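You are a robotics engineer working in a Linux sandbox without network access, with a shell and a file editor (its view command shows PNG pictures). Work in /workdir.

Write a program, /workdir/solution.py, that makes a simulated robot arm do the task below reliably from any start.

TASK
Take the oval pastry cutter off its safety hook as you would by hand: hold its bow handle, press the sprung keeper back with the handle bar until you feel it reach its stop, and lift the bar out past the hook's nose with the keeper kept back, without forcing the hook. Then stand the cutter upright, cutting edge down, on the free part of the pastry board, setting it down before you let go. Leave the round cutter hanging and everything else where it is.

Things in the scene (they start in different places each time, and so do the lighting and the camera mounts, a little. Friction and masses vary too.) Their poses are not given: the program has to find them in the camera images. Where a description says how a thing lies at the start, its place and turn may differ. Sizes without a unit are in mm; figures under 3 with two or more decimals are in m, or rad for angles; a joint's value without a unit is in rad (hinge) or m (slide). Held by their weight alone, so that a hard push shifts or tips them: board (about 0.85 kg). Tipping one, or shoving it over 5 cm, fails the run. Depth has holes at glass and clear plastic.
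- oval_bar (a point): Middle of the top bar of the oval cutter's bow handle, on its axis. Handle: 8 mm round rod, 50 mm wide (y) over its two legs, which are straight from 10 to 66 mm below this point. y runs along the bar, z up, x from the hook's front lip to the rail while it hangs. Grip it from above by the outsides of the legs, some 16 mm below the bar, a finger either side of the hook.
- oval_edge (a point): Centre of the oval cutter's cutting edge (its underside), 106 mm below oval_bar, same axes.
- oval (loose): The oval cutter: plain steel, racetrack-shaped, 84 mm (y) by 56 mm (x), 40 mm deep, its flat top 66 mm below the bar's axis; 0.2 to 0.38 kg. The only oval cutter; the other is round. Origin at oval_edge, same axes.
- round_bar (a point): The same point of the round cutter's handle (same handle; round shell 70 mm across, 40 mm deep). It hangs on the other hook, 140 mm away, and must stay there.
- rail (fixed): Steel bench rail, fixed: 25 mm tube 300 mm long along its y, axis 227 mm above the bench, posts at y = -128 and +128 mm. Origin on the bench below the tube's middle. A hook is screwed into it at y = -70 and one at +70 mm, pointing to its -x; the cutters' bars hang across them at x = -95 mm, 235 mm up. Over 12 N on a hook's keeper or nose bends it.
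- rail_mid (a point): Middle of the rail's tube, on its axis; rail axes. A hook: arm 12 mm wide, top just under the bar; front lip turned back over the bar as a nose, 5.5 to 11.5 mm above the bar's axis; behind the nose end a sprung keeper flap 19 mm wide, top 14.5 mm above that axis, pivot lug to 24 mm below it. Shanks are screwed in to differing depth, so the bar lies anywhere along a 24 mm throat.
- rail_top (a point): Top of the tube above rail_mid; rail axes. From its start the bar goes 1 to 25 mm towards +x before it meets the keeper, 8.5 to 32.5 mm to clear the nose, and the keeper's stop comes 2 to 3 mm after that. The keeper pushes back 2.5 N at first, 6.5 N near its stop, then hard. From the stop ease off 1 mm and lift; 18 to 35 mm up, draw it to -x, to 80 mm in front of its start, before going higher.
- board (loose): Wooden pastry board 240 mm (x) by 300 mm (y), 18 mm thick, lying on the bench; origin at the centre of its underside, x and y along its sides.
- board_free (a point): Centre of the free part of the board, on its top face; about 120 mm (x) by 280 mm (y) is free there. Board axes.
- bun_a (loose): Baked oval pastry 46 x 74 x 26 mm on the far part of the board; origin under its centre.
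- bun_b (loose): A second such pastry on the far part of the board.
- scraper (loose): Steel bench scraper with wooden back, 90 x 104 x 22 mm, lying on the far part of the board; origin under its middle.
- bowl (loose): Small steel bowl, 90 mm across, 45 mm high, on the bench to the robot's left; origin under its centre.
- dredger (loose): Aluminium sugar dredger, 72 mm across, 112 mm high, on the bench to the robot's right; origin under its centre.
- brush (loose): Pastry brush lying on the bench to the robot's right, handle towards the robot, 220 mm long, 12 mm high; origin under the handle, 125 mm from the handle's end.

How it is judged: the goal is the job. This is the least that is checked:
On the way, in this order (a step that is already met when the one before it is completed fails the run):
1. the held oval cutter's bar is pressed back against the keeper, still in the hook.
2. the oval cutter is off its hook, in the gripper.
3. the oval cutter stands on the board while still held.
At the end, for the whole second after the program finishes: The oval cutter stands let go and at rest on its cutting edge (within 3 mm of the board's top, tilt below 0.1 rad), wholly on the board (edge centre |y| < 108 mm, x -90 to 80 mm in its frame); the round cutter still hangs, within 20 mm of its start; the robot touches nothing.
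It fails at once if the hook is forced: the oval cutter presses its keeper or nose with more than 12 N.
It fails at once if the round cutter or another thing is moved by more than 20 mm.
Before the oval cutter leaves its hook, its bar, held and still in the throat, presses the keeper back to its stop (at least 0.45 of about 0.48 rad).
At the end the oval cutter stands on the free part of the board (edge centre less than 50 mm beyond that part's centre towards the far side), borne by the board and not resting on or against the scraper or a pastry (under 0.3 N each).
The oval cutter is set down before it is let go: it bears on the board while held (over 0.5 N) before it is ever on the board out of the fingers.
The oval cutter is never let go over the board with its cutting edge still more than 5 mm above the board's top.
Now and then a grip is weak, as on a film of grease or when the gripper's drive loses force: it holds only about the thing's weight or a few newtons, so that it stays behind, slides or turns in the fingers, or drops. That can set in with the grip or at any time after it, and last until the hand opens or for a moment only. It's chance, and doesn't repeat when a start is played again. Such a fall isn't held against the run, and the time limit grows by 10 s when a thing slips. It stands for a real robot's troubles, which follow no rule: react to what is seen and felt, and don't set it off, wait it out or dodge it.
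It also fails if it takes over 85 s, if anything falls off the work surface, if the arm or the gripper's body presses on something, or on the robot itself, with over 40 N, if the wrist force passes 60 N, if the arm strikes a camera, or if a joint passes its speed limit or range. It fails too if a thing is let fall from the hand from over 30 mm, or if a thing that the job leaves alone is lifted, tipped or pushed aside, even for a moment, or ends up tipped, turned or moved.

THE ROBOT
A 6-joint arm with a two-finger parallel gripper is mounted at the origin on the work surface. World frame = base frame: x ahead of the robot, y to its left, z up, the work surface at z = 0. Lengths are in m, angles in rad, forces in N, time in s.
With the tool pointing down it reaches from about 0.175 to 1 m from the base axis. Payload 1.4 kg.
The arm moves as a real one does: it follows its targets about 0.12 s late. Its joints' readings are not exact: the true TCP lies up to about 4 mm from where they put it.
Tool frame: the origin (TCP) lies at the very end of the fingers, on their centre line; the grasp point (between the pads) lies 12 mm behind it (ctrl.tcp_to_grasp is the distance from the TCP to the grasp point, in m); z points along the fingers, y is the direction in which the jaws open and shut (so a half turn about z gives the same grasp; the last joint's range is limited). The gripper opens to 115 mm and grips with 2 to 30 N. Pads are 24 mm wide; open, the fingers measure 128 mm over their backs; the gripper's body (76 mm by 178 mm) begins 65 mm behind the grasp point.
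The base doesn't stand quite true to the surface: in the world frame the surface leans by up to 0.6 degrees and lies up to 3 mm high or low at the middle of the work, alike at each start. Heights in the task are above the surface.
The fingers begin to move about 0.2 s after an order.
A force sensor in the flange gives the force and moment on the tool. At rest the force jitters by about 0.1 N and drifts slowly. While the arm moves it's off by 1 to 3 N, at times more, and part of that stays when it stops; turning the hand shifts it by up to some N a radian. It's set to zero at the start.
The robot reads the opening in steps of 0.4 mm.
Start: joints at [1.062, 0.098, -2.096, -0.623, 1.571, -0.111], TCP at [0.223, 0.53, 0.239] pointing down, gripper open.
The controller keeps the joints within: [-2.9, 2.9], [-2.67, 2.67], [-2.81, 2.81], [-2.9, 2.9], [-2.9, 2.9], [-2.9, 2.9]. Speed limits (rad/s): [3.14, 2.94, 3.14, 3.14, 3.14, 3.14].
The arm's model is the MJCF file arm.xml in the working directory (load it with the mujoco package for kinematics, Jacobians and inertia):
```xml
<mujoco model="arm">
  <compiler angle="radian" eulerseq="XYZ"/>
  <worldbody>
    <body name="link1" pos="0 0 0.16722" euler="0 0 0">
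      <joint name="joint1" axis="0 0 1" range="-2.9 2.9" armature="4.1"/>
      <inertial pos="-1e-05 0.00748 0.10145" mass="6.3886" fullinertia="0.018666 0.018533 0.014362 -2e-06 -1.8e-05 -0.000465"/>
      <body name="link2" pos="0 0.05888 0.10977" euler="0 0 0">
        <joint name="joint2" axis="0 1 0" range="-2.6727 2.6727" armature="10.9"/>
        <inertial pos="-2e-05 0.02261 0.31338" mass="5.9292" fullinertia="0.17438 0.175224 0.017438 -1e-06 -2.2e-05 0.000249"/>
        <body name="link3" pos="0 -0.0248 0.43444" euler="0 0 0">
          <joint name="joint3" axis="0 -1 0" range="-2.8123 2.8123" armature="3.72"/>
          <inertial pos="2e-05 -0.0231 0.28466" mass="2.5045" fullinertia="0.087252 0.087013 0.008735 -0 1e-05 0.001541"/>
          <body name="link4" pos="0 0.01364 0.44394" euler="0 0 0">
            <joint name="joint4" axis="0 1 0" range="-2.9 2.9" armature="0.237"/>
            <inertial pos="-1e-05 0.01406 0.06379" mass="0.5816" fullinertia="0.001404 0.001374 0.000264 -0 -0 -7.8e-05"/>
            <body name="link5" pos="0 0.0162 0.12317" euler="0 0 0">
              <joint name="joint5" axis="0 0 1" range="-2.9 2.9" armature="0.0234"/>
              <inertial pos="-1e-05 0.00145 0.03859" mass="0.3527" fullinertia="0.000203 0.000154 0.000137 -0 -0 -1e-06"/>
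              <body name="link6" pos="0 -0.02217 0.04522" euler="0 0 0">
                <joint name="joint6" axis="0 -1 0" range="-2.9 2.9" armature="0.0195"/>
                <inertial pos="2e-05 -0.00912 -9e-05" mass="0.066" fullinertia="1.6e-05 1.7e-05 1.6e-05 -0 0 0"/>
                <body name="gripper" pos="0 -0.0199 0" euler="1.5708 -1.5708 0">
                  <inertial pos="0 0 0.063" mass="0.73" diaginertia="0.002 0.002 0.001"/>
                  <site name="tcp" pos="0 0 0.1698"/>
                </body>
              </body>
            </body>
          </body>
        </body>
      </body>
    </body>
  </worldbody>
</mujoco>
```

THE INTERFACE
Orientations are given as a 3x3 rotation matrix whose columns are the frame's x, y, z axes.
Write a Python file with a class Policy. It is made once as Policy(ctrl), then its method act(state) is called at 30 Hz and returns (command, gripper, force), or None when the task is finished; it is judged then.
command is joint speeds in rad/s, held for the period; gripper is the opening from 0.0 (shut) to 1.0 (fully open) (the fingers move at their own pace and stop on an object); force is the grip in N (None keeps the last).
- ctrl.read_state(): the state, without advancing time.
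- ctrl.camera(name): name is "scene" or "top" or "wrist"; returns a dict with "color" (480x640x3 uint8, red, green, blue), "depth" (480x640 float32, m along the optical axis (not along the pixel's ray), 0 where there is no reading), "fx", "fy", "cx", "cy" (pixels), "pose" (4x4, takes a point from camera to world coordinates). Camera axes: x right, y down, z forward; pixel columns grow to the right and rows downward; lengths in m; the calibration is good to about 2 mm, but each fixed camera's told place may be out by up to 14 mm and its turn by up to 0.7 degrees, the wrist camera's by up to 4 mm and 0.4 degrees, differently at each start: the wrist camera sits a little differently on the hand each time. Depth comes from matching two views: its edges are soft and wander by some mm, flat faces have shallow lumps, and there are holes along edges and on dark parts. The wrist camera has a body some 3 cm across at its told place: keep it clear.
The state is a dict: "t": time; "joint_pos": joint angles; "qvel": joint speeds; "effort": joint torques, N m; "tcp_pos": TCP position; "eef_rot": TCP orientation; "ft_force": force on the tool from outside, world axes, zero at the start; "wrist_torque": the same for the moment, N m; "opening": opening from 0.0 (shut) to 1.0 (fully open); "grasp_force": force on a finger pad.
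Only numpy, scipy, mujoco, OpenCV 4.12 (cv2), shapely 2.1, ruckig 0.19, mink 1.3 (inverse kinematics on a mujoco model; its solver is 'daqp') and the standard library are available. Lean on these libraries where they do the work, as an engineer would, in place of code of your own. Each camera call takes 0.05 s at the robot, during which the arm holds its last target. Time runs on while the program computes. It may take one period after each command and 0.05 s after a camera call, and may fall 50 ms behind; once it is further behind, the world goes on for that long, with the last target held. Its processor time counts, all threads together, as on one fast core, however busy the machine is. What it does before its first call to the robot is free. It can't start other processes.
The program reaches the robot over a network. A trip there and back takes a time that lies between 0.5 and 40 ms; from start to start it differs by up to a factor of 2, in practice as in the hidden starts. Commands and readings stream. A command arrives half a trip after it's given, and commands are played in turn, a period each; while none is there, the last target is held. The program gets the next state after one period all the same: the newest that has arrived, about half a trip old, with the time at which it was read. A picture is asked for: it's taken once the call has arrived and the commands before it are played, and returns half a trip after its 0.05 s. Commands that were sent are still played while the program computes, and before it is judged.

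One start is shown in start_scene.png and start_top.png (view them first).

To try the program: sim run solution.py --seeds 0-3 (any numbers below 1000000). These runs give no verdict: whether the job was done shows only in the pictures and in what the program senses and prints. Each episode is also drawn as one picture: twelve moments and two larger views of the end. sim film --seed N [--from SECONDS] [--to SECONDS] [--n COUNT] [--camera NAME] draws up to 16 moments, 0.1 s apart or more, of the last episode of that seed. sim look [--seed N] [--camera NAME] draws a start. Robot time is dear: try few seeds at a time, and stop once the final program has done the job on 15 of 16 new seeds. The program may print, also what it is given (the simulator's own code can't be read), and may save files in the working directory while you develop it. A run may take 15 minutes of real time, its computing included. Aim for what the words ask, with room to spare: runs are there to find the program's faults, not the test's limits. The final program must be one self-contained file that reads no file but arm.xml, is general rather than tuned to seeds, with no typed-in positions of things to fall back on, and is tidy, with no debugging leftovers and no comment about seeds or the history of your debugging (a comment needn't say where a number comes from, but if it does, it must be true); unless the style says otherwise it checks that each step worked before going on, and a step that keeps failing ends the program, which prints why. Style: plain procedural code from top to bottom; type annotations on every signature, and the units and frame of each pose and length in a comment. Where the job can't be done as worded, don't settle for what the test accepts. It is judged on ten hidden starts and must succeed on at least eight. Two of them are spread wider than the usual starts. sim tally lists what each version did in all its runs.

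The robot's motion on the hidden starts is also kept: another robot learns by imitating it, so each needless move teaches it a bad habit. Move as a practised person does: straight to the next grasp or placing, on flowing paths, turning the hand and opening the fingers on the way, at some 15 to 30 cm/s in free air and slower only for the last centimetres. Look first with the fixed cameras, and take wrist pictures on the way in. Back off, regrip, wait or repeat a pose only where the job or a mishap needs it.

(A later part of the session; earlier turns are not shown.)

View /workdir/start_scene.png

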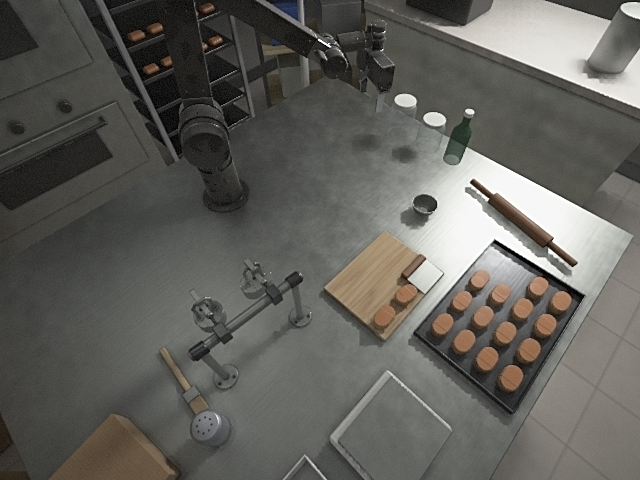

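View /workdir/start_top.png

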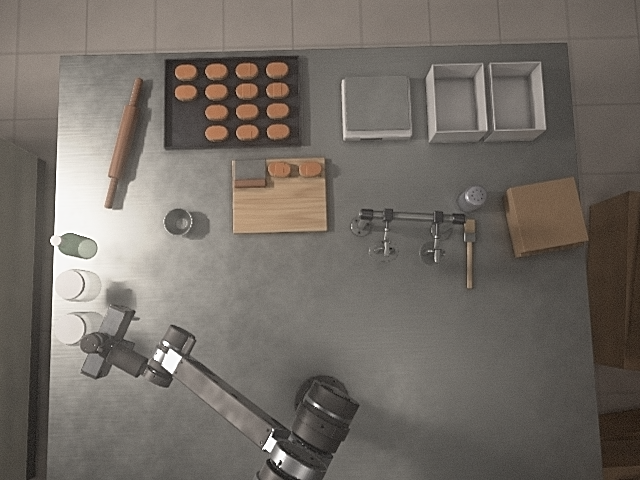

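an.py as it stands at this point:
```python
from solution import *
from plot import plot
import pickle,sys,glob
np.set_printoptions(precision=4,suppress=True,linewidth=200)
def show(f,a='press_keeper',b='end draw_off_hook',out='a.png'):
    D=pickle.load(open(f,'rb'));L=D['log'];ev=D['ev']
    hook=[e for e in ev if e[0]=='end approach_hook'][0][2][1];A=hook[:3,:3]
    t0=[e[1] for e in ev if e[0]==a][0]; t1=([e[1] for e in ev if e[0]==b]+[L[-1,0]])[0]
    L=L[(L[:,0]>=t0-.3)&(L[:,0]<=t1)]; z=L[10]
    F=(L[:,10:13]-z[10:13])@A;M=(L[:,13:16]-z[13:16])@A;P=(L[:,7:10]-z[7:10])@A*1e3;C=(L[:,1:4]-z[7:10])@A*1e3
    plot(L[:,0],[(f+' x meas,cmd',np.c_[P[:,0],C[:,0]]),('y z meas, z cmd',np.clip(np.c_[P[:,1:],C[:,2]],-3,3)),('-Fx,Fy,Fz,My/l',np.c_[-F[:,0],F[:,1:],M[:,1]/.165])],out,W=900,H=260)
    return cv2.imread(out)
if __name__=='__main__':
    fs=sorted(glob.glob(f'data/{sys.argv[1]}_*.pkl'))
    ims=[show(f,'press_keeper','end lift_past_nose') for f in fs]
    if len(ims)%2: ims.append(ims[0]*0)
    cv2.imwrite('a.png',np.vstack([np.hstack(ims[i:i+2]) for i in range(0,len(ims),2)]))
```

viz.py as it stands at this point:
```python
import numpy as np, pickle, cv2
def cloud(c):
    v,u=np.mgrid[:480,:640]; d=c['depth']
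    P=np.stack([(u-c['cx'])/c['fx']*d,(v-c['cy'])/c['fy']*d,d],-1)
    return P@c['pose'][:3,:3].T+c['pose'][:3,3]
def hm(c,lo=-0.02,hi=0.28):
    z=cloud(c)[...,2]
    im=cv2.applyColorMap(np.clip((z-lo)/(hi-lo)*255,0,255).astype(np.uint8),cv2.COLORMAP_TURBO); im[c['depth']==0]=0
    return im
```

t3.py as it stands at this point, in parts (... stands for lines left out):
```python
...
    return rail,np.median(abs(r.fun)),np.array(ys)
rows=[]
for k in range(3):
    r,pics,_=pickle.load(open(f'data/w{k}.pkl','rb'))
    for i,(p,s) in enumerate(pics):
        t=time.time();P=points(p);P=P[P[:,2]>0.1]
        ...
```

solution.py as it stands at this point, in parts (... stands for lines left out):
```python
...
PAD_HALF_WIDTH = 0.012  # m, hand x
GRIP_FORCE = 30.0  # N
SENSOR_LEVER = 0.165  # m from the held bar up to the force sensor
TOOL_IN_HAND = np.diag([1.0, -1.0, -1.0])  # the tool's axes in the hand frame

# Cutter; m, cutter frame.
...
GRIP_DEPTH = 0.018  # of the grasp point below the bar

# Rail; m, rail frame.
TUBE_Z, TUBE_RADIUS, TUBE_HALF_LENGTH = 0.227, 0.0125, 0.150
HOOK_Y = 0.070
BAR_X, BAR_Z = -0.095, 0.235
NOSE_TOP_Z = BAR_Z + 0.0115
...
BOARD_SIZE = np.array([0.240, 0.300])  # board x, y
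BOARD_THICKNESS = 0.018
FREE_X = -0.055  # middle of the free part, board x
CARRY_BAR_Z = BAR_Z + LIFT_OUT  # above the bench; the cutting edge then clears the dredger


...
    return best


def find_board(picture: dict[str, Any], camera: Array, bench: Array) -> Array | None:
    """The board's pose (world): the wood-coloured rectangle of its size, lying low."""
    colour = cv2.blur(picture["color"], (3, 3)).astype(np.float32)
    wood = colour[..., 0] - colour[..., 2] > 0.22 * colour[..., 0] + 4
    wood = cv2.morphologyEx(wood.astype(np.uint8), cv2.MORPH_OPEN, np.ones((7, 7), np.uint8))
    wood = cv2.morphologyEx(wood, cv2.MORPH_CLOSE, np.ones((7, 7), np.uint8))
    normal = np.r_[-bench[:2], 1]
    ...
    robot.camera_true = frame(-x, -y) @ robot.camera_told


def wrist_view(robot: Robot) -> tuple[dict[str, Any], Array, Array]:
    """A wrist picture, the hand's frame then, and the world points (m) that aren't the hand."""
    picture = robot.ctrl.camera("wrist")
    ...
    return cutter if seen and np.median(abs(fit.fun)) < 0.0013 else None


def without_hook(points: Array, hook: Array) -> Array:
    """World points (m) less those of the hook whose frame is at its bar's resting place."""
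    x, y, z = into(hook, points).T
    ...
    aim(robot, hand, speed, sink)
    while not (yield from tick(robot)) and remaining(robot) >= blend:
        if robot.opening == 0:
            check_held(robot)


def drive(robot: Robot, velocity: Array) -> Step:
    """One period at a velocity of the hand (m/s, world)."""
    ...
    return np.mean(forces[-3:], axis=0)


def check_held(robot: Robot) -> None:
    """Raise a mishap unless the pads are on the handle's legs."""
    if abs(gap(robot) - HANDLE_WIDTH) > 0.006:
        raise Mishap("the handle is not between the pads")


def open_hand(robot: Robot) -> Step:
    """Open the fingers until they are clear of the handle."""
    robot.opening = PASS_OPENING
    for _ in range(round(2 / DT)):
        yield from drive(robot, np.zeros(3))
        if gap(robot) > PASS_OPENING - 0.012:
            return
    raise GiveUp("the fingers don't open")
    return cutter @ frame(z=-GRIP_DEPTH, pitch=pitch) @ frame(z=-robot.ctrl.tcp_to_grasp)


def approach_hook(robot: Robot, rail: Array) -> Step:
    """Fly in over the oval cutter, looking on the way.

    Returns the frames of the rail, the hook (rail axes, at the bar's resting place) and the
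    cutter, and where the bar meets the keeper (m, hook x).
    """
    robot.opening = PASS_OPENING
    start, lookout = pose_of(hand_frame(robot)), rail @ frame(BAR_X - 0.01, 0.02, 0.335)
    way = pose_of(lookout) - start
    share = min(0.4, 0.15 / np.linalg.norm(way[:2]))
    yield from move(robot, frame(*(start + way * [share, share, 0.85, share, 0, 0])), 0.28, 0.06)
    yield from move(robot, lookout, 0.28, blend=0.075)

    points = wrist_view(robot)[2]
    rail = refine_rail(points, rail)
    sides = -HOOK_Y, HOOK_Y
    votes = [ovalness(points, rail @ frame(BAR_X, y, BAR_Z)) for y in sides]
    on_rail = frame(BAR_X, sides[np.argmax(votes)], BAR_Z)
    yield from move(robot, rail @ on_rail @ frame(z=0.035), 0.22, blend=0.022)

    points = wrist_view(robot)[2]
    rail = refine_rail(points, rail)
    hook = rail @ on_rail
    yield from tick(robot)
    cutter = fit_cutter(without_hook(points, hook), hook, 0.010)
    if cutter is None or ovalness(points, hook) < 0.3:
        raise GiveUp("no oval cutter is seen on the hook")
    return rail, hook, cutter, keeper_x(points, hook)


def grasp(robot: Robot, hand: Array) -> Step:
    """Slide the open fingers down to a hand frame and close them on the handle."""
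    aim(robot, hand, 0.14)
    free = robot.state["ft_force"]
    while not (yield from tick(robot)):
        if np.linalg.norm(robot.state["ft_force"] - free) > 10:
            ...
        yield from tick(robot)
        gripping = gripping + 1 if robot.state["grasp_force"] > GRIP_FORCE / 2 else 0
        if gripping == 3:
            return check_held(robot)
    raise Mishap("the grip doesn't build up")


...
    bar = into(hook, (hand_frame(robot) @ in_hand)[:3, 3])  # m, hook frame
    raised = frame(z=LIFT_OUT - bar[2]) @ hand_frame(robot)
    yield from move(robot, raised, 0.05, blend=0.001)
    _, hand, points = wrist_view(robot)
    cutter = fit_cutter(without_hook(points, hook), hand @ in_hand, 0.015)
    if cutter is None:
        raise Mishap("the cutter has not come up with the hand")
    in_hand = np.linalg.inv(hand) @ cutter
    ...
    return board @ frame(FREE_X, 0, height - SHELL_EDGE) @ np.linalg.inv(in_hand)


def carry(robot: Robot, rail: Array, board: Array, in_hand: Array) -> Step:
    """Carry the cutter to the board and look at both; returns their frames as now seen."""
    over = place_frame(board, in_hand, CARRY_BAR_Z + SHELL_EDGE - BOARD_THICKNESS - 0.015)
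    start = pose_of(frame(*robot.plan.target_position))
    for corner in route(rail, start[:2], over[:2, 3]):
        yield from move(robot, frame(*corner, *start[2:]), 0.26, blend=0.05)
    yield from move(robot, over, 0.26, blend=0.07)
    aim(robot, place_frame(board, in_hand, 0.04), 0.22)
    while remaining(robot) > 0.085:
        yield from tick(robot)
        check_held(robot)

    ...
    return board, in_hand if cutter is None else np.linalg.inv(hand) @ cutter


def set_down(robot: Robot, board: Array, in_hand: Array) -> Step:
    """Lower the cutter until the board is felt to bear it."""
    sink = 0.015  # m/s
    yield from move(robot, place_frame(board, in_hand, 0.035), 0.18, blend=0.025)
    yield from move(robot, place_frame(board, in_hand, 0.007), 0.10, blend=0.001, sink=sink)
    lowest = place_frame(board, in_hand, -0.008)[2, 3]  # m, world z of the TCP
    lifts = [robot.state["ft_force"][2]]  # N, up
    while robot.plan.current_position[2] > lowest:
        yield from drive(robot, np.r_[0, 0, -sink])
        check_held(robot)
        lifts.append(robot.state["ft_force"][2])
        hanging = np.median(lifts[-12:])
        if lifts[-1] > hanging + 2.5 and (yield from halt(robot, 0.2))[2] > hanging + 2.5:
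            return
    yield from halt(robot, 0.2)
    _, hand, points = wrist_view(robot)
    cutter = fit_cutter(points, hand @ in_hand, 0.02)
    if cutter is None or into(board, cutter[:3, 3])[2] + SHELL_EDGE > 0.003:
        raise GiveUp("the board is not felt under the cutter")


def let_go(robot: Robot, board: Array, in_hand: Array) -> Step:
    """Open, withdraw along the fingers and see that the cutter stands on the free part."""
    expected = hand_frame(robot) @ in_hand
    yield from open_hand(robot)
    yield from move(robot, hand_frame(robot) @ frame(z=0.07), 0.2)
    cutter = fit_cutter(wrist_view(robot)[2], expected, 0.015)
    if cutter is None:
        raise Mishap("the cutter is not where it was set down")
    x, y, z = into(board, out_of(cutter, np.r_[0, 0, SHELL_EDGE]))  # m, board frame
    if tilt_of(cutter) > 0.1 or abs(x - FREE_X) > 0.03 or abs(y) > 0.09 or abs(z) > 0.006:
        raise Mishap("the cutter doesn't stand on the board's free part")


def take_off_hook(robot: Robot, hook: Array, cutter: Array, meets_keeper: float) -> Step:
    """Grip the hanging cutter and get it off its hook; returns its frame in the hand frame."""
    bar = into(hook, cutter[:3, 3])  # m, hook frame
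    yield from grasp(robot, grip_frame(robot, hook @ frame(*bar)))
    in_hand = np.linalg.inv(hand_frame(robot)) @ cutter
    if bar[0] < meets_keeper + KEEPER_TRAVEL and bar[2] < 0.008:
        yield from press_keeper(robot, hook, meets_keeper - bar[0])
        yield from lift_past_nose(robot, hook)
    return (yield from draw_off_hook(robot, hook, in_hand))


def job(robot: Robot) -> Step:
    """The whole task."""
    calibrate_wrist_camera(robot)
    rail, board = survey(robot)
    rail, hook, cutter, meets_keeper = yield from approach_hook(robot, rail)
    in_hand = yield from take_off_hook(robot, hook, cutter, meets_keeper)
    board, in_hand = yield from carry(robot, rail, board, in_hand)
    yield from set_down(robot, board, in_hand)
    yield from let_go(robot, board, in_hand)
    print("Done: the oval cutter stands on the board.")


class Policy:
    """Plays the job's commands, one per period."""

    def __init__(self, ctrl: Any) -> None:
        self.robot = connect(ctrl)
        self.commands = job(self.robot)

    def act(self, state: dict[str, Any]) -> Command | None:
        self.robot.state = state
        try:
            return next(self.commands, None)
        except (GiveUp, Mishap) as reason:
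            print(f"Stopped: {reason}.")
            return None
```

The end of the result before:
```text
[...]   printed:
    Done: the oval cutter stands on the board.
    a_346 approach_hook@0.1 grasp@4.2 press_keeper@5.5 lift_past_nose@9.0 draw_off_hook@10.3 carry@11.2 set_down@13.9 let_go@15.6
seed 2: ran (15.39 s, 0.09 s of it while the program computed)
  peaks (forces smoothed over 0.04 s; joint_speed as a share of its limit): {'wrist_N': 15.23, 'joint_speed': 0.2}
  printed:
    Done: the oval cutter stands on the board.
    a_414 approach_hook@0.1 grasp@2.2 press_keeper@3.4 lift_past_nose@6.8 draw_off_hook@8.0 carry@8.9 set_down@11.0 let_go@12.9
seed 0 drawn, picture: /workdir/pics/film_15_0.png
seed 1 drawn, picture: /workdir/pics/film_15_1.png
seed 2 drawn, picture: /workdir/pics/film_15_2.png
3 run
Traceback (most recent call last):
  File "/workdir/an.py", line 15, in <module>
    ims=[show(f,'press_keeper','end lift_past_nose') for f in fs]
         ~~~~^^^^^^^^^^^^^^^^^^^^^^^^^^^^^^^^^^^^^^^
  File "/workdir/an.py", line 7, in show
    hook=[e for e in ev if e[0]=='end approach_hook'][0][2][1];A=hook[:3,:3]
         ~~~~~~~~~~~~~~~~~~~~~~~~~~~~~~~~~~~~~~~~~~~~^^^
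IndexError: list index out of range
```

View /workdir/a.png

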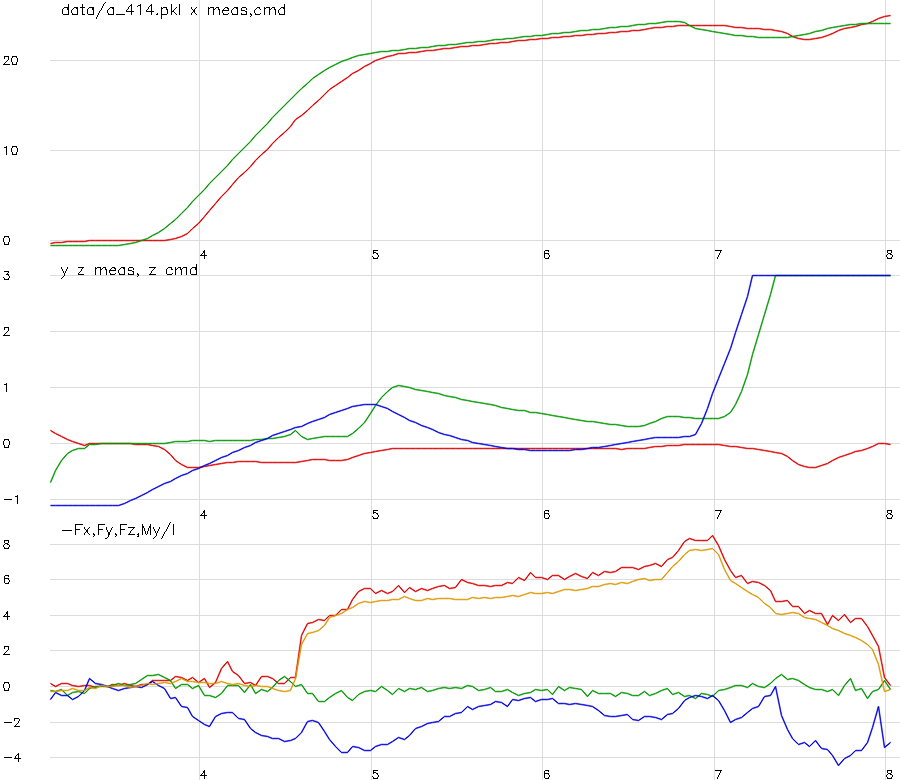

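```bash
cd /workdir; cat > whole.py <<'E'
from an import *
def whole(f):
    D=pickle.load(open(f,'rb'));L=D['log']; t=L[:,0]
    v=np.linalg.norm(np.gradient(L[:,7:10],t+np.arange(len(t))*1e-6,axis=0),axis=1)
    plot(t,[(f+' tcp',L[:,7:10]),('speed',np.clip(v,0,.5)),('F',L[:,10:13]),('gap,grip',np.c_[L[:,22]*115,L[:,23]])],'b.png',W=1000,H=200)
    return cv2.imread('b.png')
if __name__=='__main__': cv2.imwrite('b.png',np.hstack([whole(f'data/{f}.pkl') for f in sys.argv[1:]]))
E
python whole.py a_346 a_414; python -c "
from an import *
from viz import hm
a=show('data/a_346.pkl','press_keeper','end lift_past_nose')
D=pickle.load(open('data/a_756.pkl','rb')); p=D['pics'][-1][3]
print(D['log'][-1,:10])
cv2.imwrite('a.png',np.hstack([a,cv2.copyMakeBorder(p['color'][...,::-1],0,300,0,0,0)]))
"
```

View /workdir/a.png

View /workdir/b.png

View /workdir/pics/film_15_2.png

```text
[ 1.4917  0.4024  0.3563  0.3231 -0.1143  0.0004  0.0001  0.3799  0.3774  0.3203]
```

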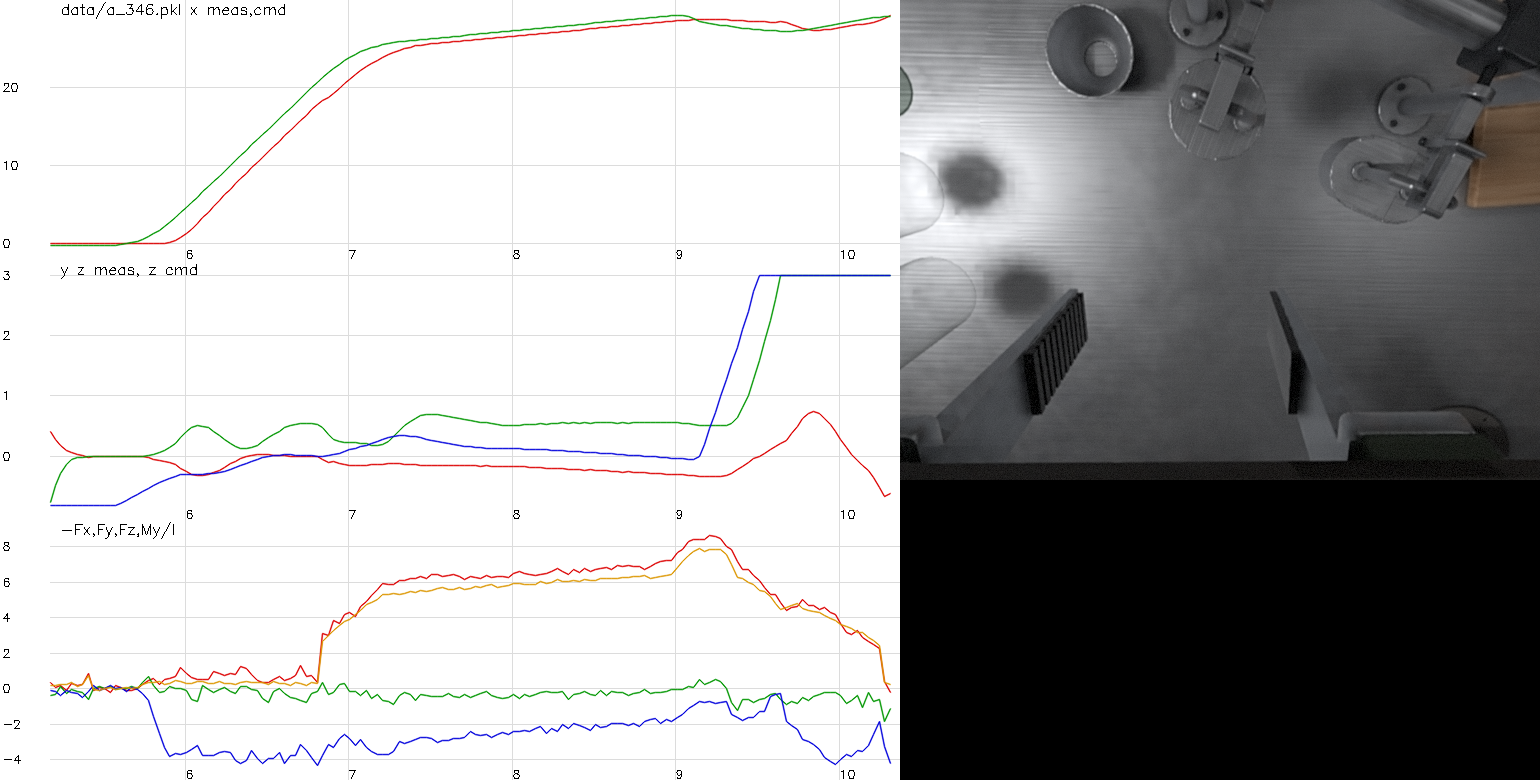

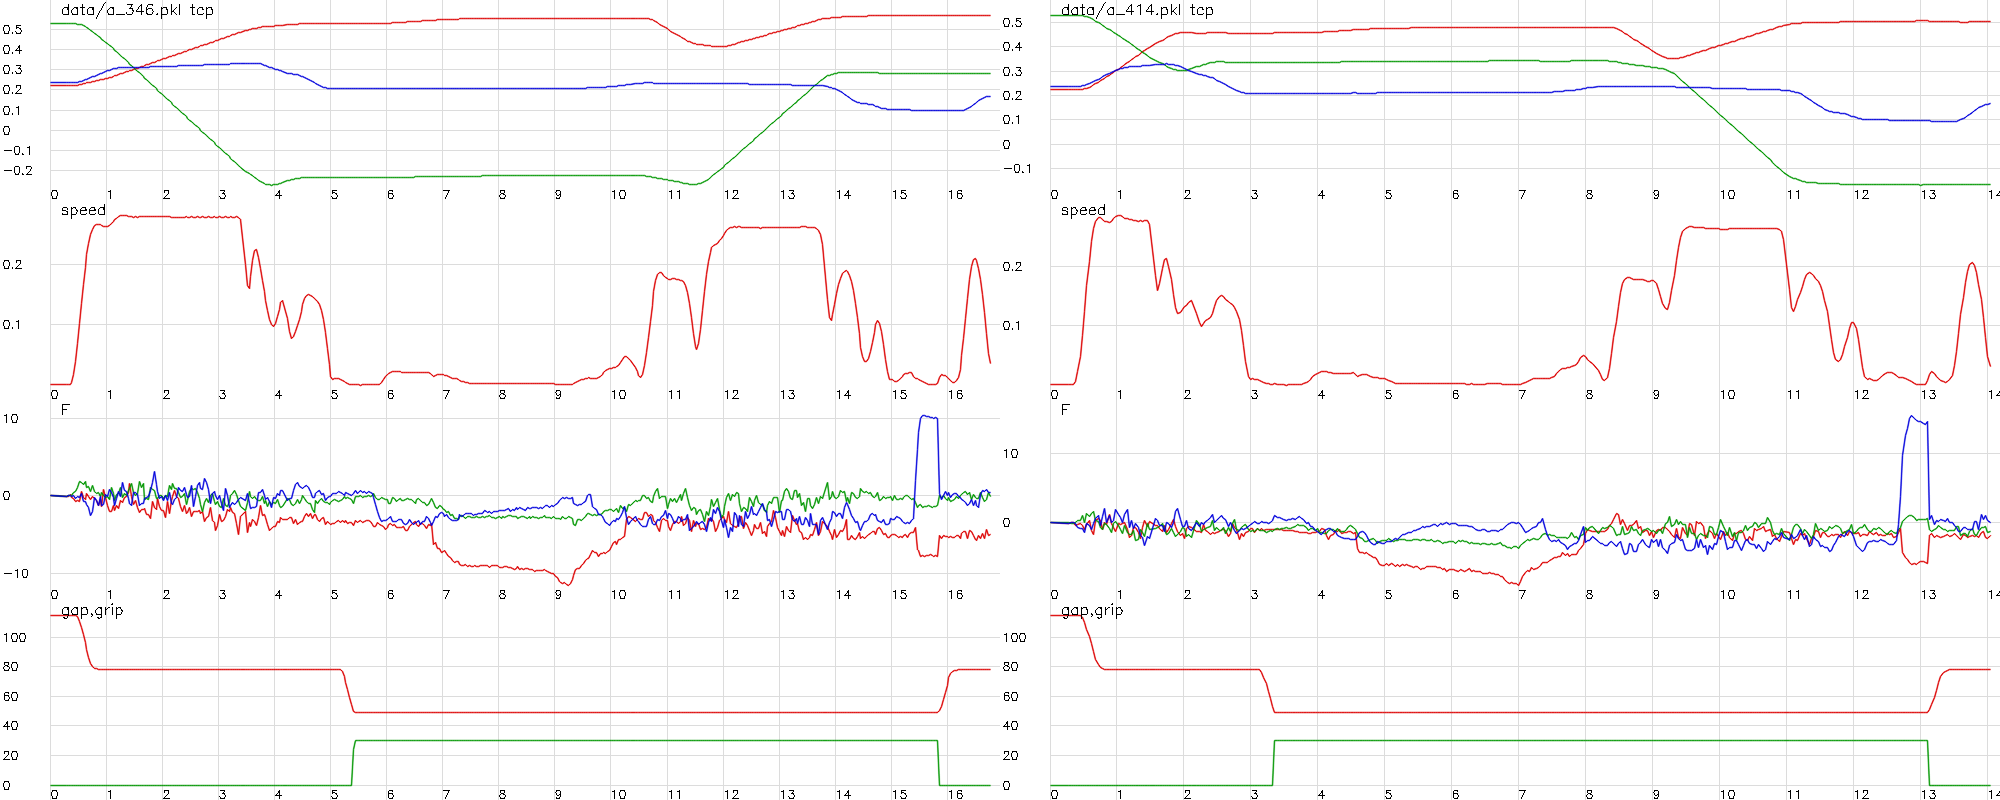

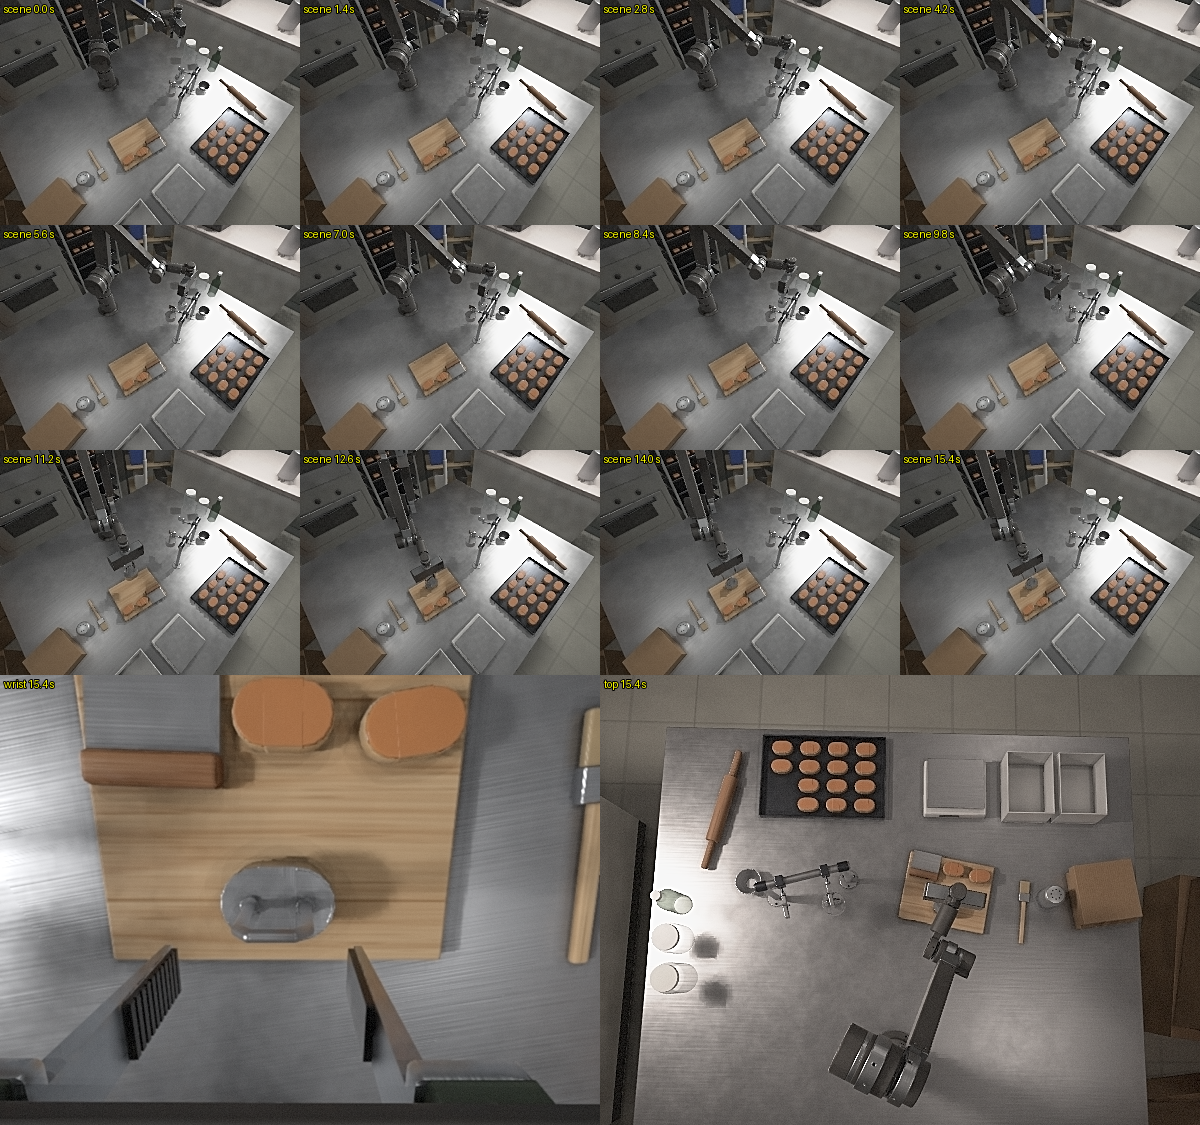

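```bash
cd /workdir; cat > ed.py <<'E'
import re
s=open('solution.py').read()
def rep(a,b):
    global s
    assert s.count(a)==1,(s.count(a),a); s=s.replace(a,b)
def func(name,new):
    global s
    m=re.search(r'^def '+name+r'\(.*?(?=^\n\n(def |class |# ---))',s,re.S|re.M); assert m,name
    s=s[:m.start()]+new.strip('\n')+'\n'+s[m.end():]
E
cat > e1.py <<'E'
exec(open('ed.py').read())
rep('''TOOL_IN_HAND = np.diag''','''HAND_BOXES = np.array([  # centre and half sizes; m, hand frame
    [[0, 0.044, 0.040], [0.012, 0.005, 0.040]], [[0, -0.044, 0.040], [0.012, 0.005, 0.040]],  # fingers
    [[0, 0, 0.125], [0.038, 0.089, 0.049]],  # body
    [[0.073, -0.018, 0.150], [0.020, 0.020, 0.020]],  # camera
    [[0, 0, 0.230], [0.050, 0.050, 0.060]]])  # wrist
TOOL_IN_HAND = np.diag''')
rep("TUBE_HALF_LENGTH = 0.227, 0.0125, 0.150\nHOOK_Y = 0.070","TUBE_HALF_LENGTH = 0.227, 0.0125, 0.150\nHOOK_Y, POST_Y = 0.070, 0.128")
rep('''def find_board(''','''def baked_or_wooden(picture: dict[str, Any]) -> Array:
    """The mask of the picture's brown pixels."""
    colour = cv2.blur(picture["color"], (3, 3)).astype(np.float32)
    return colour[..., 0] - colour[..., 2] > 0.22 * colour[..., 0] + 4


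def find_board(''')
rep('''    colour = cv2.blur(picture["color"], (3, 3)).astype(np.float32)
    wood = colour[..., 0] - colour[..., 2] > 0.22 * colour[..., 0] + 4
    wood = cv2.morphologyEx(wood.astype(np.uint8), cv2.MORPH_OPEN''','''    wood = baked_or_wooden(picture).astype(np.uint8)
    wood = cv2.morphologyEx(wood, cv2.MORPH_OPEN''')
func('wrist_view','''
def wrist_view(robot: Robot, steel_only: bool = False) -> tuple[dict[str, Any], Array, Array]:
    """A wrist picture, the hand's frame then, and the world points (m) that aren't the hand."""
    picture = robot.ctrl.camera("wrist")
    hand = picture["pose"] @ np.linalg.inv(robot.camera_told)
    if steel_only:
        picture = picture | {"depth": picture["depth"] * ~baked_or_wooden(picture)}
    points = cloud(picture, robot.camera_true, stride=2)  # m, hand frame
    x, y, z = points.T
    finger = (abs(x) < 0.018) & (z > -0.006) & (abs(abs(y) - gap(robot) / 2 - 0.009) < 0.011)
    return picture, hand, out_of(hand, points[~finger & (z < 0.05)])
''')
func('ovalness','''
def match_shell(points: Array, hook: Array) -> tuple[float, Array]:
    """Match both outlines to the shell's top that world points (m) show near a hook's frame.

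    Returns how much better the oval fits than the circle (a share of the top that is seen)
    and the hook's frame moved over the shell.
    """
    cell, half = 0.002, 42  # map round the hook: m, cells
    local = into(hook, points)
    local = local[(abs(local[:, :2]) < cell * half).all(axis=1)
                  & (abs(local[:, 2] - SHELL_TOP) < 0.012)]
    if len(local) < 100:
        return 0.0, hook
    level = np.median(local[:, 2])
    cells = np.rint(local[abs(local[:, 2] - level) < 0.003, :2] / cell).astype(int) + half
    seen = np.zeros((2 * half + 1,) * 2, np.float32)
    seen[cells[:, 0], cells[:, 1]] = 1
    x, y = np.mgrid[-28:29, -28:29] * cell
    oval, circle = (cv2.filter2D(seen, -1, -np.clip(outside / 0.003, 0, 2) + 1 - 20 * np.hypot(x, y) ** 2,
                                 borderType=cv2.BORDER_CONSTANT)
                    for outside in (oval_outline_distance(x, y), np.hypot(x, y) - ROUND_RADIUS))
    peak = np.array(np.unravel_index(np.maximum(oval, circle).argmax(), seen.shape))
    return (oval.max() - circle.max()) / seen.sum(), \\
        hook @ frame(*(peak - half) * cell, level - SHELL_TOP)
''')
rep('''def without_hook(''','''def best_fit(points: Array, guesses: list[Array]) -> Array | None:
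    """The cutter's frame fitted to world points (m), starting from the likeliest guesses."""
    sample = thinned(points, 1500)

    def support(cutter: Array, band: float) -> float:
        distances = abs(np.array(cutter_distances(into(cutter, sample))))
        return np.sum(np.maximum(1 - distances / band, 0) * [[1], [3]])

    likeliest = sorted(guesses, key=lambda guess: -support(guess, 0.012))[:3]
    fits = [fit for guess in likeliest if (fit := fit_cutter(points, guess, 0.02)) is not None]
    return max(fits, key=lambda fit: support(fit, 0.003), default=None)


def find_lying_about(points: Array, near: Array) -> Array | None:
    """The frame of the cutter on the bench or board, from steel world points round (x, y) (m)."""
    cell, half = 0.005, 60  # map round `near`: m, cells
    points = points[(abs(points[:, :2] - near) < cell * half).all(axis=1)
                    & (points[:, 2] > 0.015) & (points[:, 2] < 0.135)]
    rows, columns = ((points[:, :2] - near) // cell + half).astype(int).T
    counts = np.zeros((2 * half,) * 2, np.int32)
    np.add.at(counts, (rows, columns), 1)
    solid = cv2.dilate((counts >= 3).astype(np.uint8), np.ones((3, 3), np.uint8))
    labels = cv2.connectedComponents(solid)[1][rows, columns]
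    things = [points[labels == label] for label in np.unique(labels[labels > 0])]
    things = [thing for thing in things if len(thing) > 300]
    to_bar = frame(z=-(SHELL_TOP + SHELL_EDGE) / 2)  # from the middle of the shell
    for thing in sorted(things, key=lambda thing: np.linalg.norm(thing[:, :2].mean(axis=0) - near)):
        level = np.percentile(thing[:, 2], 60)  # m, world z of the shell's upper side
        x, y = thing[abs(thing[:, 2] - level) < 0.012, :2].mean(axis=0)
        yaws = np.arange(16) * np.pi / 8
        standing = [frame(x, y, level - 0.020, yaw) @ to_bar for yaw in yaws[:8]]
        lying = [frame(x, y, level - OVAL_RADIUS, yaw, np.pi / 2) @ to_bar for yaw in yaws]
        cutter = best_fit(thing, standing + lying)
        if cutter is not None \\
                and np.mean(abs(np.minimum(*cutter_distances(into(cutter, thing)))) < 0.003) > 0.5:
            return cutter
    return None


def without_hook(''')
func('check_held','''
def check_held(robot: Robot) -> None:
    """Raise a mishap if the fingers have shut on nothing."""
    if gap(robot) < ROD_RADIUS:
        raise Mishap("the cutter has slipped out of the fingers")


def check_firm(robot: Robot) -> None:
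    """Raise a mishap unless the pads press firmly on the handle's legs."""
    if abs(gap(robot) - HANDLE_WIDTH) > 0.005 or robot.state["grasp_force"] < GRIP_FORCE / 3:
        raise Mishap("the handle is not firmly between the pads")
''')
func('approach_hook','''
def approach_hook(robot: Robot, rail: Array) -> Step:
    """Fly in over the oval cutter, looking on the way.

    Returns the frames of the rail and of the hook (rail axes, at the hanging cutter's bar), and
    where the bar meets the keeper (m, hook x).
    """
    robot.opening = PASS_OPENING
    start = pose_of(hand_frame(robot))
    on_rail = [frame(BAR_X, y, BAR_Z) for y in (-HOOK_Y, HOOK_Y)]  # the hooks, rail frame
    on_rail.sort(key=lambda hook: np.linalg.norm((rail @ hook)[:3, 3] - start[:3]))
    lookout = rail @ on_rail[0] @ frame(z=0.095)
    way = pose_of(lookout) - start
    share = min(0.4, 0.15 / np.linalg.norm(way[:2]))
    yield from move(robot, frame(*(start + way * [share, share, 0.85, share, 0, 0])), 0.28, 0.06)
    yield from move(robot, lookout, 0.28, blend=0.06)

    points = wrist_view(robot)[2]
    matches = [match_shell(points, rail @ hook) for hook in on_rail]
    for index in np.argsort([-ovalness for ovalness, _ in matches]):
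        hook = matches[index][1]
        rail = hook @ np.linalg.inv(on_rail[index])
        yield from move(robot, hook @ frame(z=0.03), 0.24, blend=0.02)
        points = wrist_view(robot)[2]
        rail = refine_rail(points, rail)
        hook = rail @ on_rail[index]
        if match_shell(points, hook)[0] > 0:
            yield from tick(robot)
            cutter = fit_cutter(without_hook(points, hook), hook, 0.010)
            if cutter is not None:
                hook[:3, 3] = cutter[:3, 3]
            return rail, hook, keeper_x(points, hook)
    raise GiveUp("no oval cutter is seen on either hook")
''')
rep("            return check_held(robot)","            return check_firm(robot)")
rep('''        check_held(robot)
        travel, _, rise = (robot.state["tcp_pos"] - start) @ axes
''','''        check_firm(robot)
        travel, _, rise = (robot.state["tcp_pos"] - start) @ axes
''')
func('lift_past_nose','''
def lift_past_nose(robot: Robot, hook: Array, height: float, ease_off: float) -> Step:
    """Ease off (m, along hook -x) and lift the bar out from `height` (m, hook z)."""
    axes, start, pressed = hook[:3, :3], robot.state["tcp_pos"], robot.state["ft_force"]
    for _ in range(3):
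        yield from drive(robot, axes @ [-ease_off / (3 * DT), 0, 0])
    for _ in range(round(6 / DT)):
        check_firm(robot)
        travel, _, rise = (robot.state["tcp_pos"] - start) @ axes  # m, hook axes
        force = (robot.state["ft_force"] - pressed) @ axes
        if height + rise > LEAST_LIFT:
            return
        if force[2] < -9 or force[0] < -3:
            raise Mishap("the bar catches on its way past the nose")
        # The keeper leans back, so the bar can keep further from the nose as it rises.
        wanted = -ease_off + 0.2 * np.clip(rise, 0, 0.006)
        lift = np.clip(0.008 + 3 * rise, 0.008, 0.04)
        yield from drive(robot, axes @ [3 * max(wanted - travel, 0), 0, lift])
    raise Mishap("the bar doesn't rise")
''')
rep('''    _, hand, points = wrist_view(robot)
    cutter = fit_cutter(without_hook''','''    _, hand, points = wrist_view(robot)
    check_firm(robot)
    cutter = fit_cutter(without_hook''')
func('carry','''
def carry(robot: Robot, rail: Array, board: Array, in_hand: Array) -> Step:
    """Carry the cutter round the rail until it is coming down over the board."""
    start = pose_of(frame(*robot.plan.target_position))
    over = place_frame(board, in_hand, CARRY_HEIGHT)
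    for corner in route(rail, start[:2], over[:2, 3]):
        yield from move(robot, frame(*corner, *start[2:]), 0.26, blend=0.06)
    yield from move(robot, over, 0.26, blend=0.075)
    yield from move(robot, place_frame(board, in_hand, 0.02), 0.22, blend=0.085)
''')
func('set_down','''
def set_down(robot: Robot, board: Array, in_hand: Array) -> Step:
    """Look at the board and the held cutter, and lower it until the board is felt to bear it.

    Returns the board's frame and the cutter's frame in the hand frame, as now seen.
    """
    picture, hand, points = wrist_view(robot)
    x, y, z = into(board, points).T
    top = (abs(x - FREE_X) < 0.04) & (abs(y) < 0.11) & (abs(z) < 0.012)
    board_seen = top.sum() > 100
    if board_seen:
        top_z = np.median(points[top, 2])  # m, world
        pose = find_board(picture, hand @ robot.camera_true, np.r_[0, 0, top_z - BOARD_THICKNESS])
        pose = pose_of(board) if pose is None else pose
        board = frame(*pose[:2], top_z, pose[3])
    yield from tick(robot)
    cutter = fit_cutter(points, hand @ in_hand, 0.02)
    if cutter is not None:
        in_hand = np.linalg.inv(hand) @ cutter
    doubt = 0.005 if board_seen and cutter is not None else 0.03  # m, of the edge's height

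    sink = 0.010  # m/s
    yield from move(robot, place_frame(board, in_hand, doubt), 0.18, blend=0.001, sink=sink)
    lowest = place_frame(board, in_hand, -doubt - 0.003)[2, 3]  # m, world z of the TCP
    lifts = [robot.state["ft_force"][2]]  # N, up
    while robot.plan.current_position[2] > lowest:
        yield from drive(robot, np.r_[0, 0, -sink])
        check_held(robot)
        lifts.append(robot.state["ft_force"][2])
        hanging = np.median(lifts[-12:])
        if lifts[-1] > hanging + 2.5 and (yield from halt(robot, 0.17))[2] > hanging + 2.5:
            return board, in_hand

    # A cutter that slides in the fingers gives no rise in force: see where it is.
    yield from halt(robot, 0.2)
    _, hand, points = wrist_view(robot)
    cutter = fit_cutter(points, hand @ in_hand, 0.02)
    if cutter is None or into(board, out_of(cutter, np.r_[0, 0, SHELL_EDGE]))[2] > 0.003:
        raise GiveUp("the board is not felt under the cutter")
    return board, np.linalg.inv(hand) @ cutter
''')
rep("CARRY_BAR_Z = BAR_Z + LIFT_OUT  # above the bench; the cutting edge then clears the dredger","CARRY_HEIGHT = 0.125  # of the cutting edge above the board's top; this clears the dredger")
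func('take_off_hook','''
def take_off_hook(robot: Robot, hook: Array, cutter: Array, meets_keeper: float) -> Step:
    """Grip the hanging cutter and get it off its hook; returns its frame in the hand frame."""
    bar = into(hook, cutter[:3, 3])  # m, hook frame
    yield from grasp(robot, grip_frame(robot, hook @ frame(*bar)))
    in_hand = np.linalg.inv(hand_frame(robot)) @ cutter
    if bar[0] < meets_keeper + KEEPER_TRAVEL / 2 and bar[2] < 0.005:
        yield from press_keeper(robot, hook, meets_keeper - bar[0])
        yield from lift_past_nose(robot, hook, bar[2], ease_off=0.001)
    else:  # a slip has left the bar behind the nose or on top of it
        yield from lift_past_nose(robot, hook, bar[2], ease_off=-0.001)
    return (yield from draw_off_hook(robot, hook, in_hand))


# ---------------------------------------------------------------- after a mishap

def regain_at_hook(robot: Robot, hook: Array, meets_keeper: float) -> Step:
    """Hand the cutter back to the hook and open; returns its frame if it hangs there."""
    hanging = (yield from halt(robot, 0.2))[2]  # N, up
    on_grip = np.linalg.inv(grip_frame(robot, hook))
    x, _, z = (on_grip @ hand_frame(robot))[:3, 3]  # m, hook axes, from the first grip's place
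    if robot.opening == 0 and gap(robot) > HANDLE_WIDTH / 2:
        if z > 0.003:
            for _ in range(round(z / 0.015 / DT)):
                yield from drive(robot, np.r_[0, 0, -0.015])
                if robot.state["ft_force"][2] > hanging + 2.5:
                    break
        elif x > meets_keeper:
            for _ in range(round((x - meets_keeper) / 0.02 / DT)):
                yield from drive(robot, -0.02 * hook[:3, 0])
    yield from open_hand(robot)
    guesses = [hook @ frame(meets_keeper + x, 0, z)
               for x in np.arange(-0.03, 0.031, 0.01) for z in (0, 0.015)]
    before = None
    for look in range(8):  # until it has stopped swinging
        yield from halt(robot, 0.2)
        points = without_hook(wrist_view(robot)[2], hook)
        cutter = best_fit(points[np.linalg.norm(points - hook[:3, 3], axis=1) < 0.115], guesses)
        if cutter is None and before is None and look > 0:
            break
        if cutter is not None and before is not None \\
                and abs(cutter - before)[:3, 2].max() < 0.03 and tilt_of(cutter) < 0.1:
            break
        before = cutter
    return cutter


def find_fallen(robot: Robot) -> Step:
    """Look down for the cutter; returns its frame and the world points (m) round it."""
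    yield from halt(robot, 0.35)
    yield from open_hand(robot)
    x, y, z, yaw = pose_of(hand_frame(robot))[:4]  # m and rad, world
    for height in (max(z, 0.22), 0.34):
        yield from move(robot, frame(x, y, height, yaw), 0.2)
        for _ in range(2):
            yield from halt(robot, 0.2)
            cutter = find_lying_about(wrist_view(robot, steel_only=True)[2], np.r_[x, y])
            points = wrist_view(robot)[2]
            again = None if cutter is None else fit_cutter(points, cutter, 0.01)
            if again is not None and np.linalg.norm((again - cutter)[:3, 3]) < 0.004:
                return again, points
    raise GiveUp("the fallen cutter is not to be seen")


def rail_points(rail: Array) -> Array:
    """World points (m) along the rail's tube, posts and hooks."""
    lines = [([0, -TUBE_HALF_LENGTH, TUBE_Z], [0, TUBE_HALF_LENGTH, TUBE_Z])]  # rail frame
    for side in (-1, 1):
        lines += [([0, side * POST_Y, 0], [0, side * POST_Y, TUBE_Z]),
                  ([0, side * HOOK_Y, BAR_Z], [BAR_X - 0.03, side * HOOK_Y, BAR_Z])]
    return out_of(rail, np.vstack([np.linspace(*line, 20) for line in lines]))


def clearance(hand: Array, obstacles: Array) -> float:
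    """The least distance (m) to world points as the hand comes in along its fingers."""
    distances = []
    for back in (0, 0.03, 0.06, 0.09):  # m, hand z
        local = into(hand @ frame(z=back), obstacles)[:, None]
        outside = np.maximum(abs(local - HAND_BOXES[:, 0]) - HAND_BOXES[:, 1], 0)
        distances.append(np.linalg.norm(outside, axis=2).min(axis=1))
    return np.sort(np.min(distances, axis=0))[2]  # a stray point or two don't count


def pick_up(robot: Robot, rail: Array, cutter: Array, points: Array) -> Step:
    """Take the fallen cutter by its handle and raise it; returns its frame in the hand frame."""
    others = points[(np.minimum(*cutter_distances(into(cutter, points))) > 0.03)
                    & (points[:, 2] > 0.012)]
    obstacles = np.vstack([thinned(others, 1000), np.repeat(rail_points(rail), 3, axis=0)])
    now = pose_of(hand_frame(robot))
    options = []
    for turned in (cutter, cutter @ frame(yaw=np.pi)):
        for pitch in (0, -0.4, 0.4, -0.8, 0.8):
            hand = grip_frame(robot, turned, pitch)
            x, y, _, yaw = pose_of(hand)[:4]
            if tilt_of(hand) < 1.0 and abs(yaw - np.arctan2(y, x)) < 2.6:
                crowding = max(0.03 - clearance(hand, obstacles), 0)  # m
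                cost = tilt_of(hand) ** 2 + pitch ** 2 + 0.1 * abs(yaw - now[3]) + 100 * crowding
                options.append((cost, turned, hand))
    if not options:
        raise GiveUp("the fallen cutter's handle can't be reached")
    _, cutter, hand = min(options, key=lambda option: option[0])

    above = pose_of(hand @ frame(z=0.09))
    above[2] = max(above[2], now[2] - 0.03)
    yield from move(robot, frame(*above), 0.22, blend=0.01)
    yield from move(robot, hand @ frame(z=0.055), 0.18, blend=0.01)
    seen = fit_cutter(wrist_view(robot)[2], cutter, 0.01)
    if seen is not None:
        hand, cutter = seen @ np.linalg.inv(cutter) @ hand, seen
    yield from grasp(robot, hand)
    in_hand = np.linalg.inv(hand_frame(robot)) @ cutter
    yield from move(robot, frame(z=0.03) @ hand, 0.12, blend=0.015)
    raised = frame(z=0.03) @ hand @ frame(z=0.09)
    raised[2, 3] = BOARD_THICKNESS + CARRY_HEIGHT - SHELL_EDGE - GRIP_DEPTH
    yield from move(robot, raised, 0.2, blend=0.03)
    return in_hand


# ---------------------------------------------------------------- the job
''')
func('job','''
def job(robot: Robot) -> Step:
    """The whole task, with a fresh grip after each mishap."""
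    calibrate_wrist_camera(robot)
    rail, board = survey(robot)
    rail, hook, meets_keeper = yield from approach_hook(robot, rail)
    hanging, at_hook = hook, True  # the cutter's frame; whether the hand was last at the hook
    for attempt in range(ATTEMPTS):
        try:
            if attempt > 0:
                hanging = (yield from regain_at_hook(robot, hook, meets_keeper)) if at_hook else None
            at_hook = hanging is not None
            if at_hook:
                in_hand = yield from take_off_hook(robot, hook, hanging, meets_keeper)
                at_hook = False
            else:
                cutter, points = yield from find_fallen(robot)
                in_hand = yield from pick_up(robot, rail, cutter, points)
            yield from carry(robot, rail, board, in_hand)
            board, in_hand = yield from set_down(robot, board, in_hand)
            yield from let_go(robot, board, in_hand)
            print("Done: the oval cutter stands on the board.")
            return
        except Mishap as mishap:
            print(f"At {robot.state['t']:.1f} s {mishap}.")
    raise GiveUp(f"{ATTEMPTS} grips in a row went wrong")
''')
rep("except (GiveUp, Mishap) as","except GiveUp as")
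open('solution.py','w').write(s)
E
python e1.py
cat > t6.py <<'E'
from an import *
import time
def views():
    for k in range(3):
        r,pics,_=pickle.load(open(f'data/w{k}.pkl','rb'))
        for p,s in pics: yield f'w{k}',frame(r[0],r[1],0,r[2]),p,refine_rail(cloud(pics[1][0],pics[1][0]['pose'],2),frame(r[0],r[1],0,r[2]))
    for f in glob.glob('data/a_*'):
        D=pickle.load(open(f,'rb')); p=D['pics'][2][3];P=cloud(p,p['pose']);r=frame(*find_rail(P,fit_bench(P)))
        for x in D['pics'][3:5]: yield f,r,x[3],r
for n,r,p,tr in views():
    P=cloud(p,p['pose'],2);t=time.time()
    m=[match_shell(P,r@frame(BAR_X,y,BAR_Z)) for y in (-.07,.07)]
    print(n,[round(float(a),3) for a,_ in m],[into(tr,h[:3,3]) for _,h in m],round(time.time()-t,3))
E
python t6.py
```

```text
w0 [0.091, -0.08] [array([-0.0943, -0.0679,  0.2353]), array([-0.0929,  0.0721,  0.236 ])] 0.01
w0 [0.149, -0.16] [array([-0.0943, -0.0699,  0.2355]), array([-0.095 ,  0.0661,  0.2362])] 0.008
w0 [-0.005, -0.139] [array([-0.0962, -0.0619,  0.2357]), array([-0.095 ,  0.0701,  0.2363])] 0.008
w0 [0.002, -0.011] [array([-0.0942, -0.0639,  0.2359]), array([-0.093 ,  0.0701,  0.2366])] 0.007
w0 [0.242, -0.125] [array([-0.0943, -0.0699,  0.2358]), array([-0.095 ,  0.0701,  0.2364])] 0.01
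w0 [0.248, -0.119] [array([-0.0963, -0.0699,  0.2356]), array([-0.095 ,  0.0681,  0.2363])] 0.01
w1 [-0.093, 0.175] [array([-0.094 , -0.0691,  0.2365]), array([-0.0945,  0.069 ,  0.2365])] 0.008
w1 [-0.125, 0.04] [array([-0.094 , -0.0691,  0.2359]), array([-0.0945,  0.069 ,  0.2358])] 0.008
w1 [-0.146, 0.212] [array([-0.0939, -0.0671,  0.2363]), array([-0.0925,  0.0689,  0.2362])] 0.008
w1 [-0.114, 0.225] [array([-0.0939, -0.0671,  0.2365]), array([-0.0925,  0.0689,  0.2364])] 0.008
w1 [0.005, 0.004] [array([-0.0898, -0.0632,  0.2358]), array([-0.0946,  0.065 ,  0.2355])] 0.008
w1 [-0.001, 0.067] [array([-0.092 , -0.0692,  0.2355]), array([-0.0945,  0.069 ,  0.2354])] 0.008
w2 [-0.077, 0.049] [array([-0.0944, -0.068 ,  0.2353]), array([-0.0925,  0.072 ,  0.2362])] 0.008
w2 [-0.107, 0.094] [array([-0.0964, -0.0679,  0.2357]), array([-0.0945,  0.07  ,  0.2364])] 0.008
w2 [-0.101, 0.213] [array([-0.0944, -0.068 ,  0.2357]), array([-0.0945,  0.07  ,  0.2365])] 0.008
w2 [-0.125, 0.251] [array([-0.0944, -0.068 ,  0.2357]), array([-0.0945,  0.07  ,  0.2366])] 0.008
w2 [-0.108, -0.006] [array([-0.0944, -0.068 ,  0.236 ]), array([-0.0926,  0.062 ,  0.2367])] 0.008
w2 [-0.035, 0.007] [array([-0.0964, -0.0699,  0.2362]), array([-0.0946,  0.066 ,  0.2369])] 0.008
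data/a_756.pkl [0.063, -0.058] [array([-0.101 , -0.07  ,  0.2385]), array([-0.109 ,  0.068 ,  0.2392])] 0.008
data/a_346.pkl [-0.081, 0.182] [array([-0.089 , -0.086 ,  0.2346]), array([-0.095 ,  0.052 ,  0.2356])] 0.007
data/a_346.pkl [-0.122, 0.214] [array([-0.089 , -0.086 ,  0.2351]), array([-0.095 ,  0.052 ,  0.2358])] 0.008
data/a_414.pkl [-0.102, 0.188] [array([-0.113 , -0.07  ,  0.2385]), array([-0.119 ,  0.068 ,  0.2386])] 0.008
data/a_414.pkl [-0.139, 0.233] [array([-0.113 , -0.07  ,  0.2381]), array([-0.117 ,  0.068 ,  0.2382])] 0.008
```

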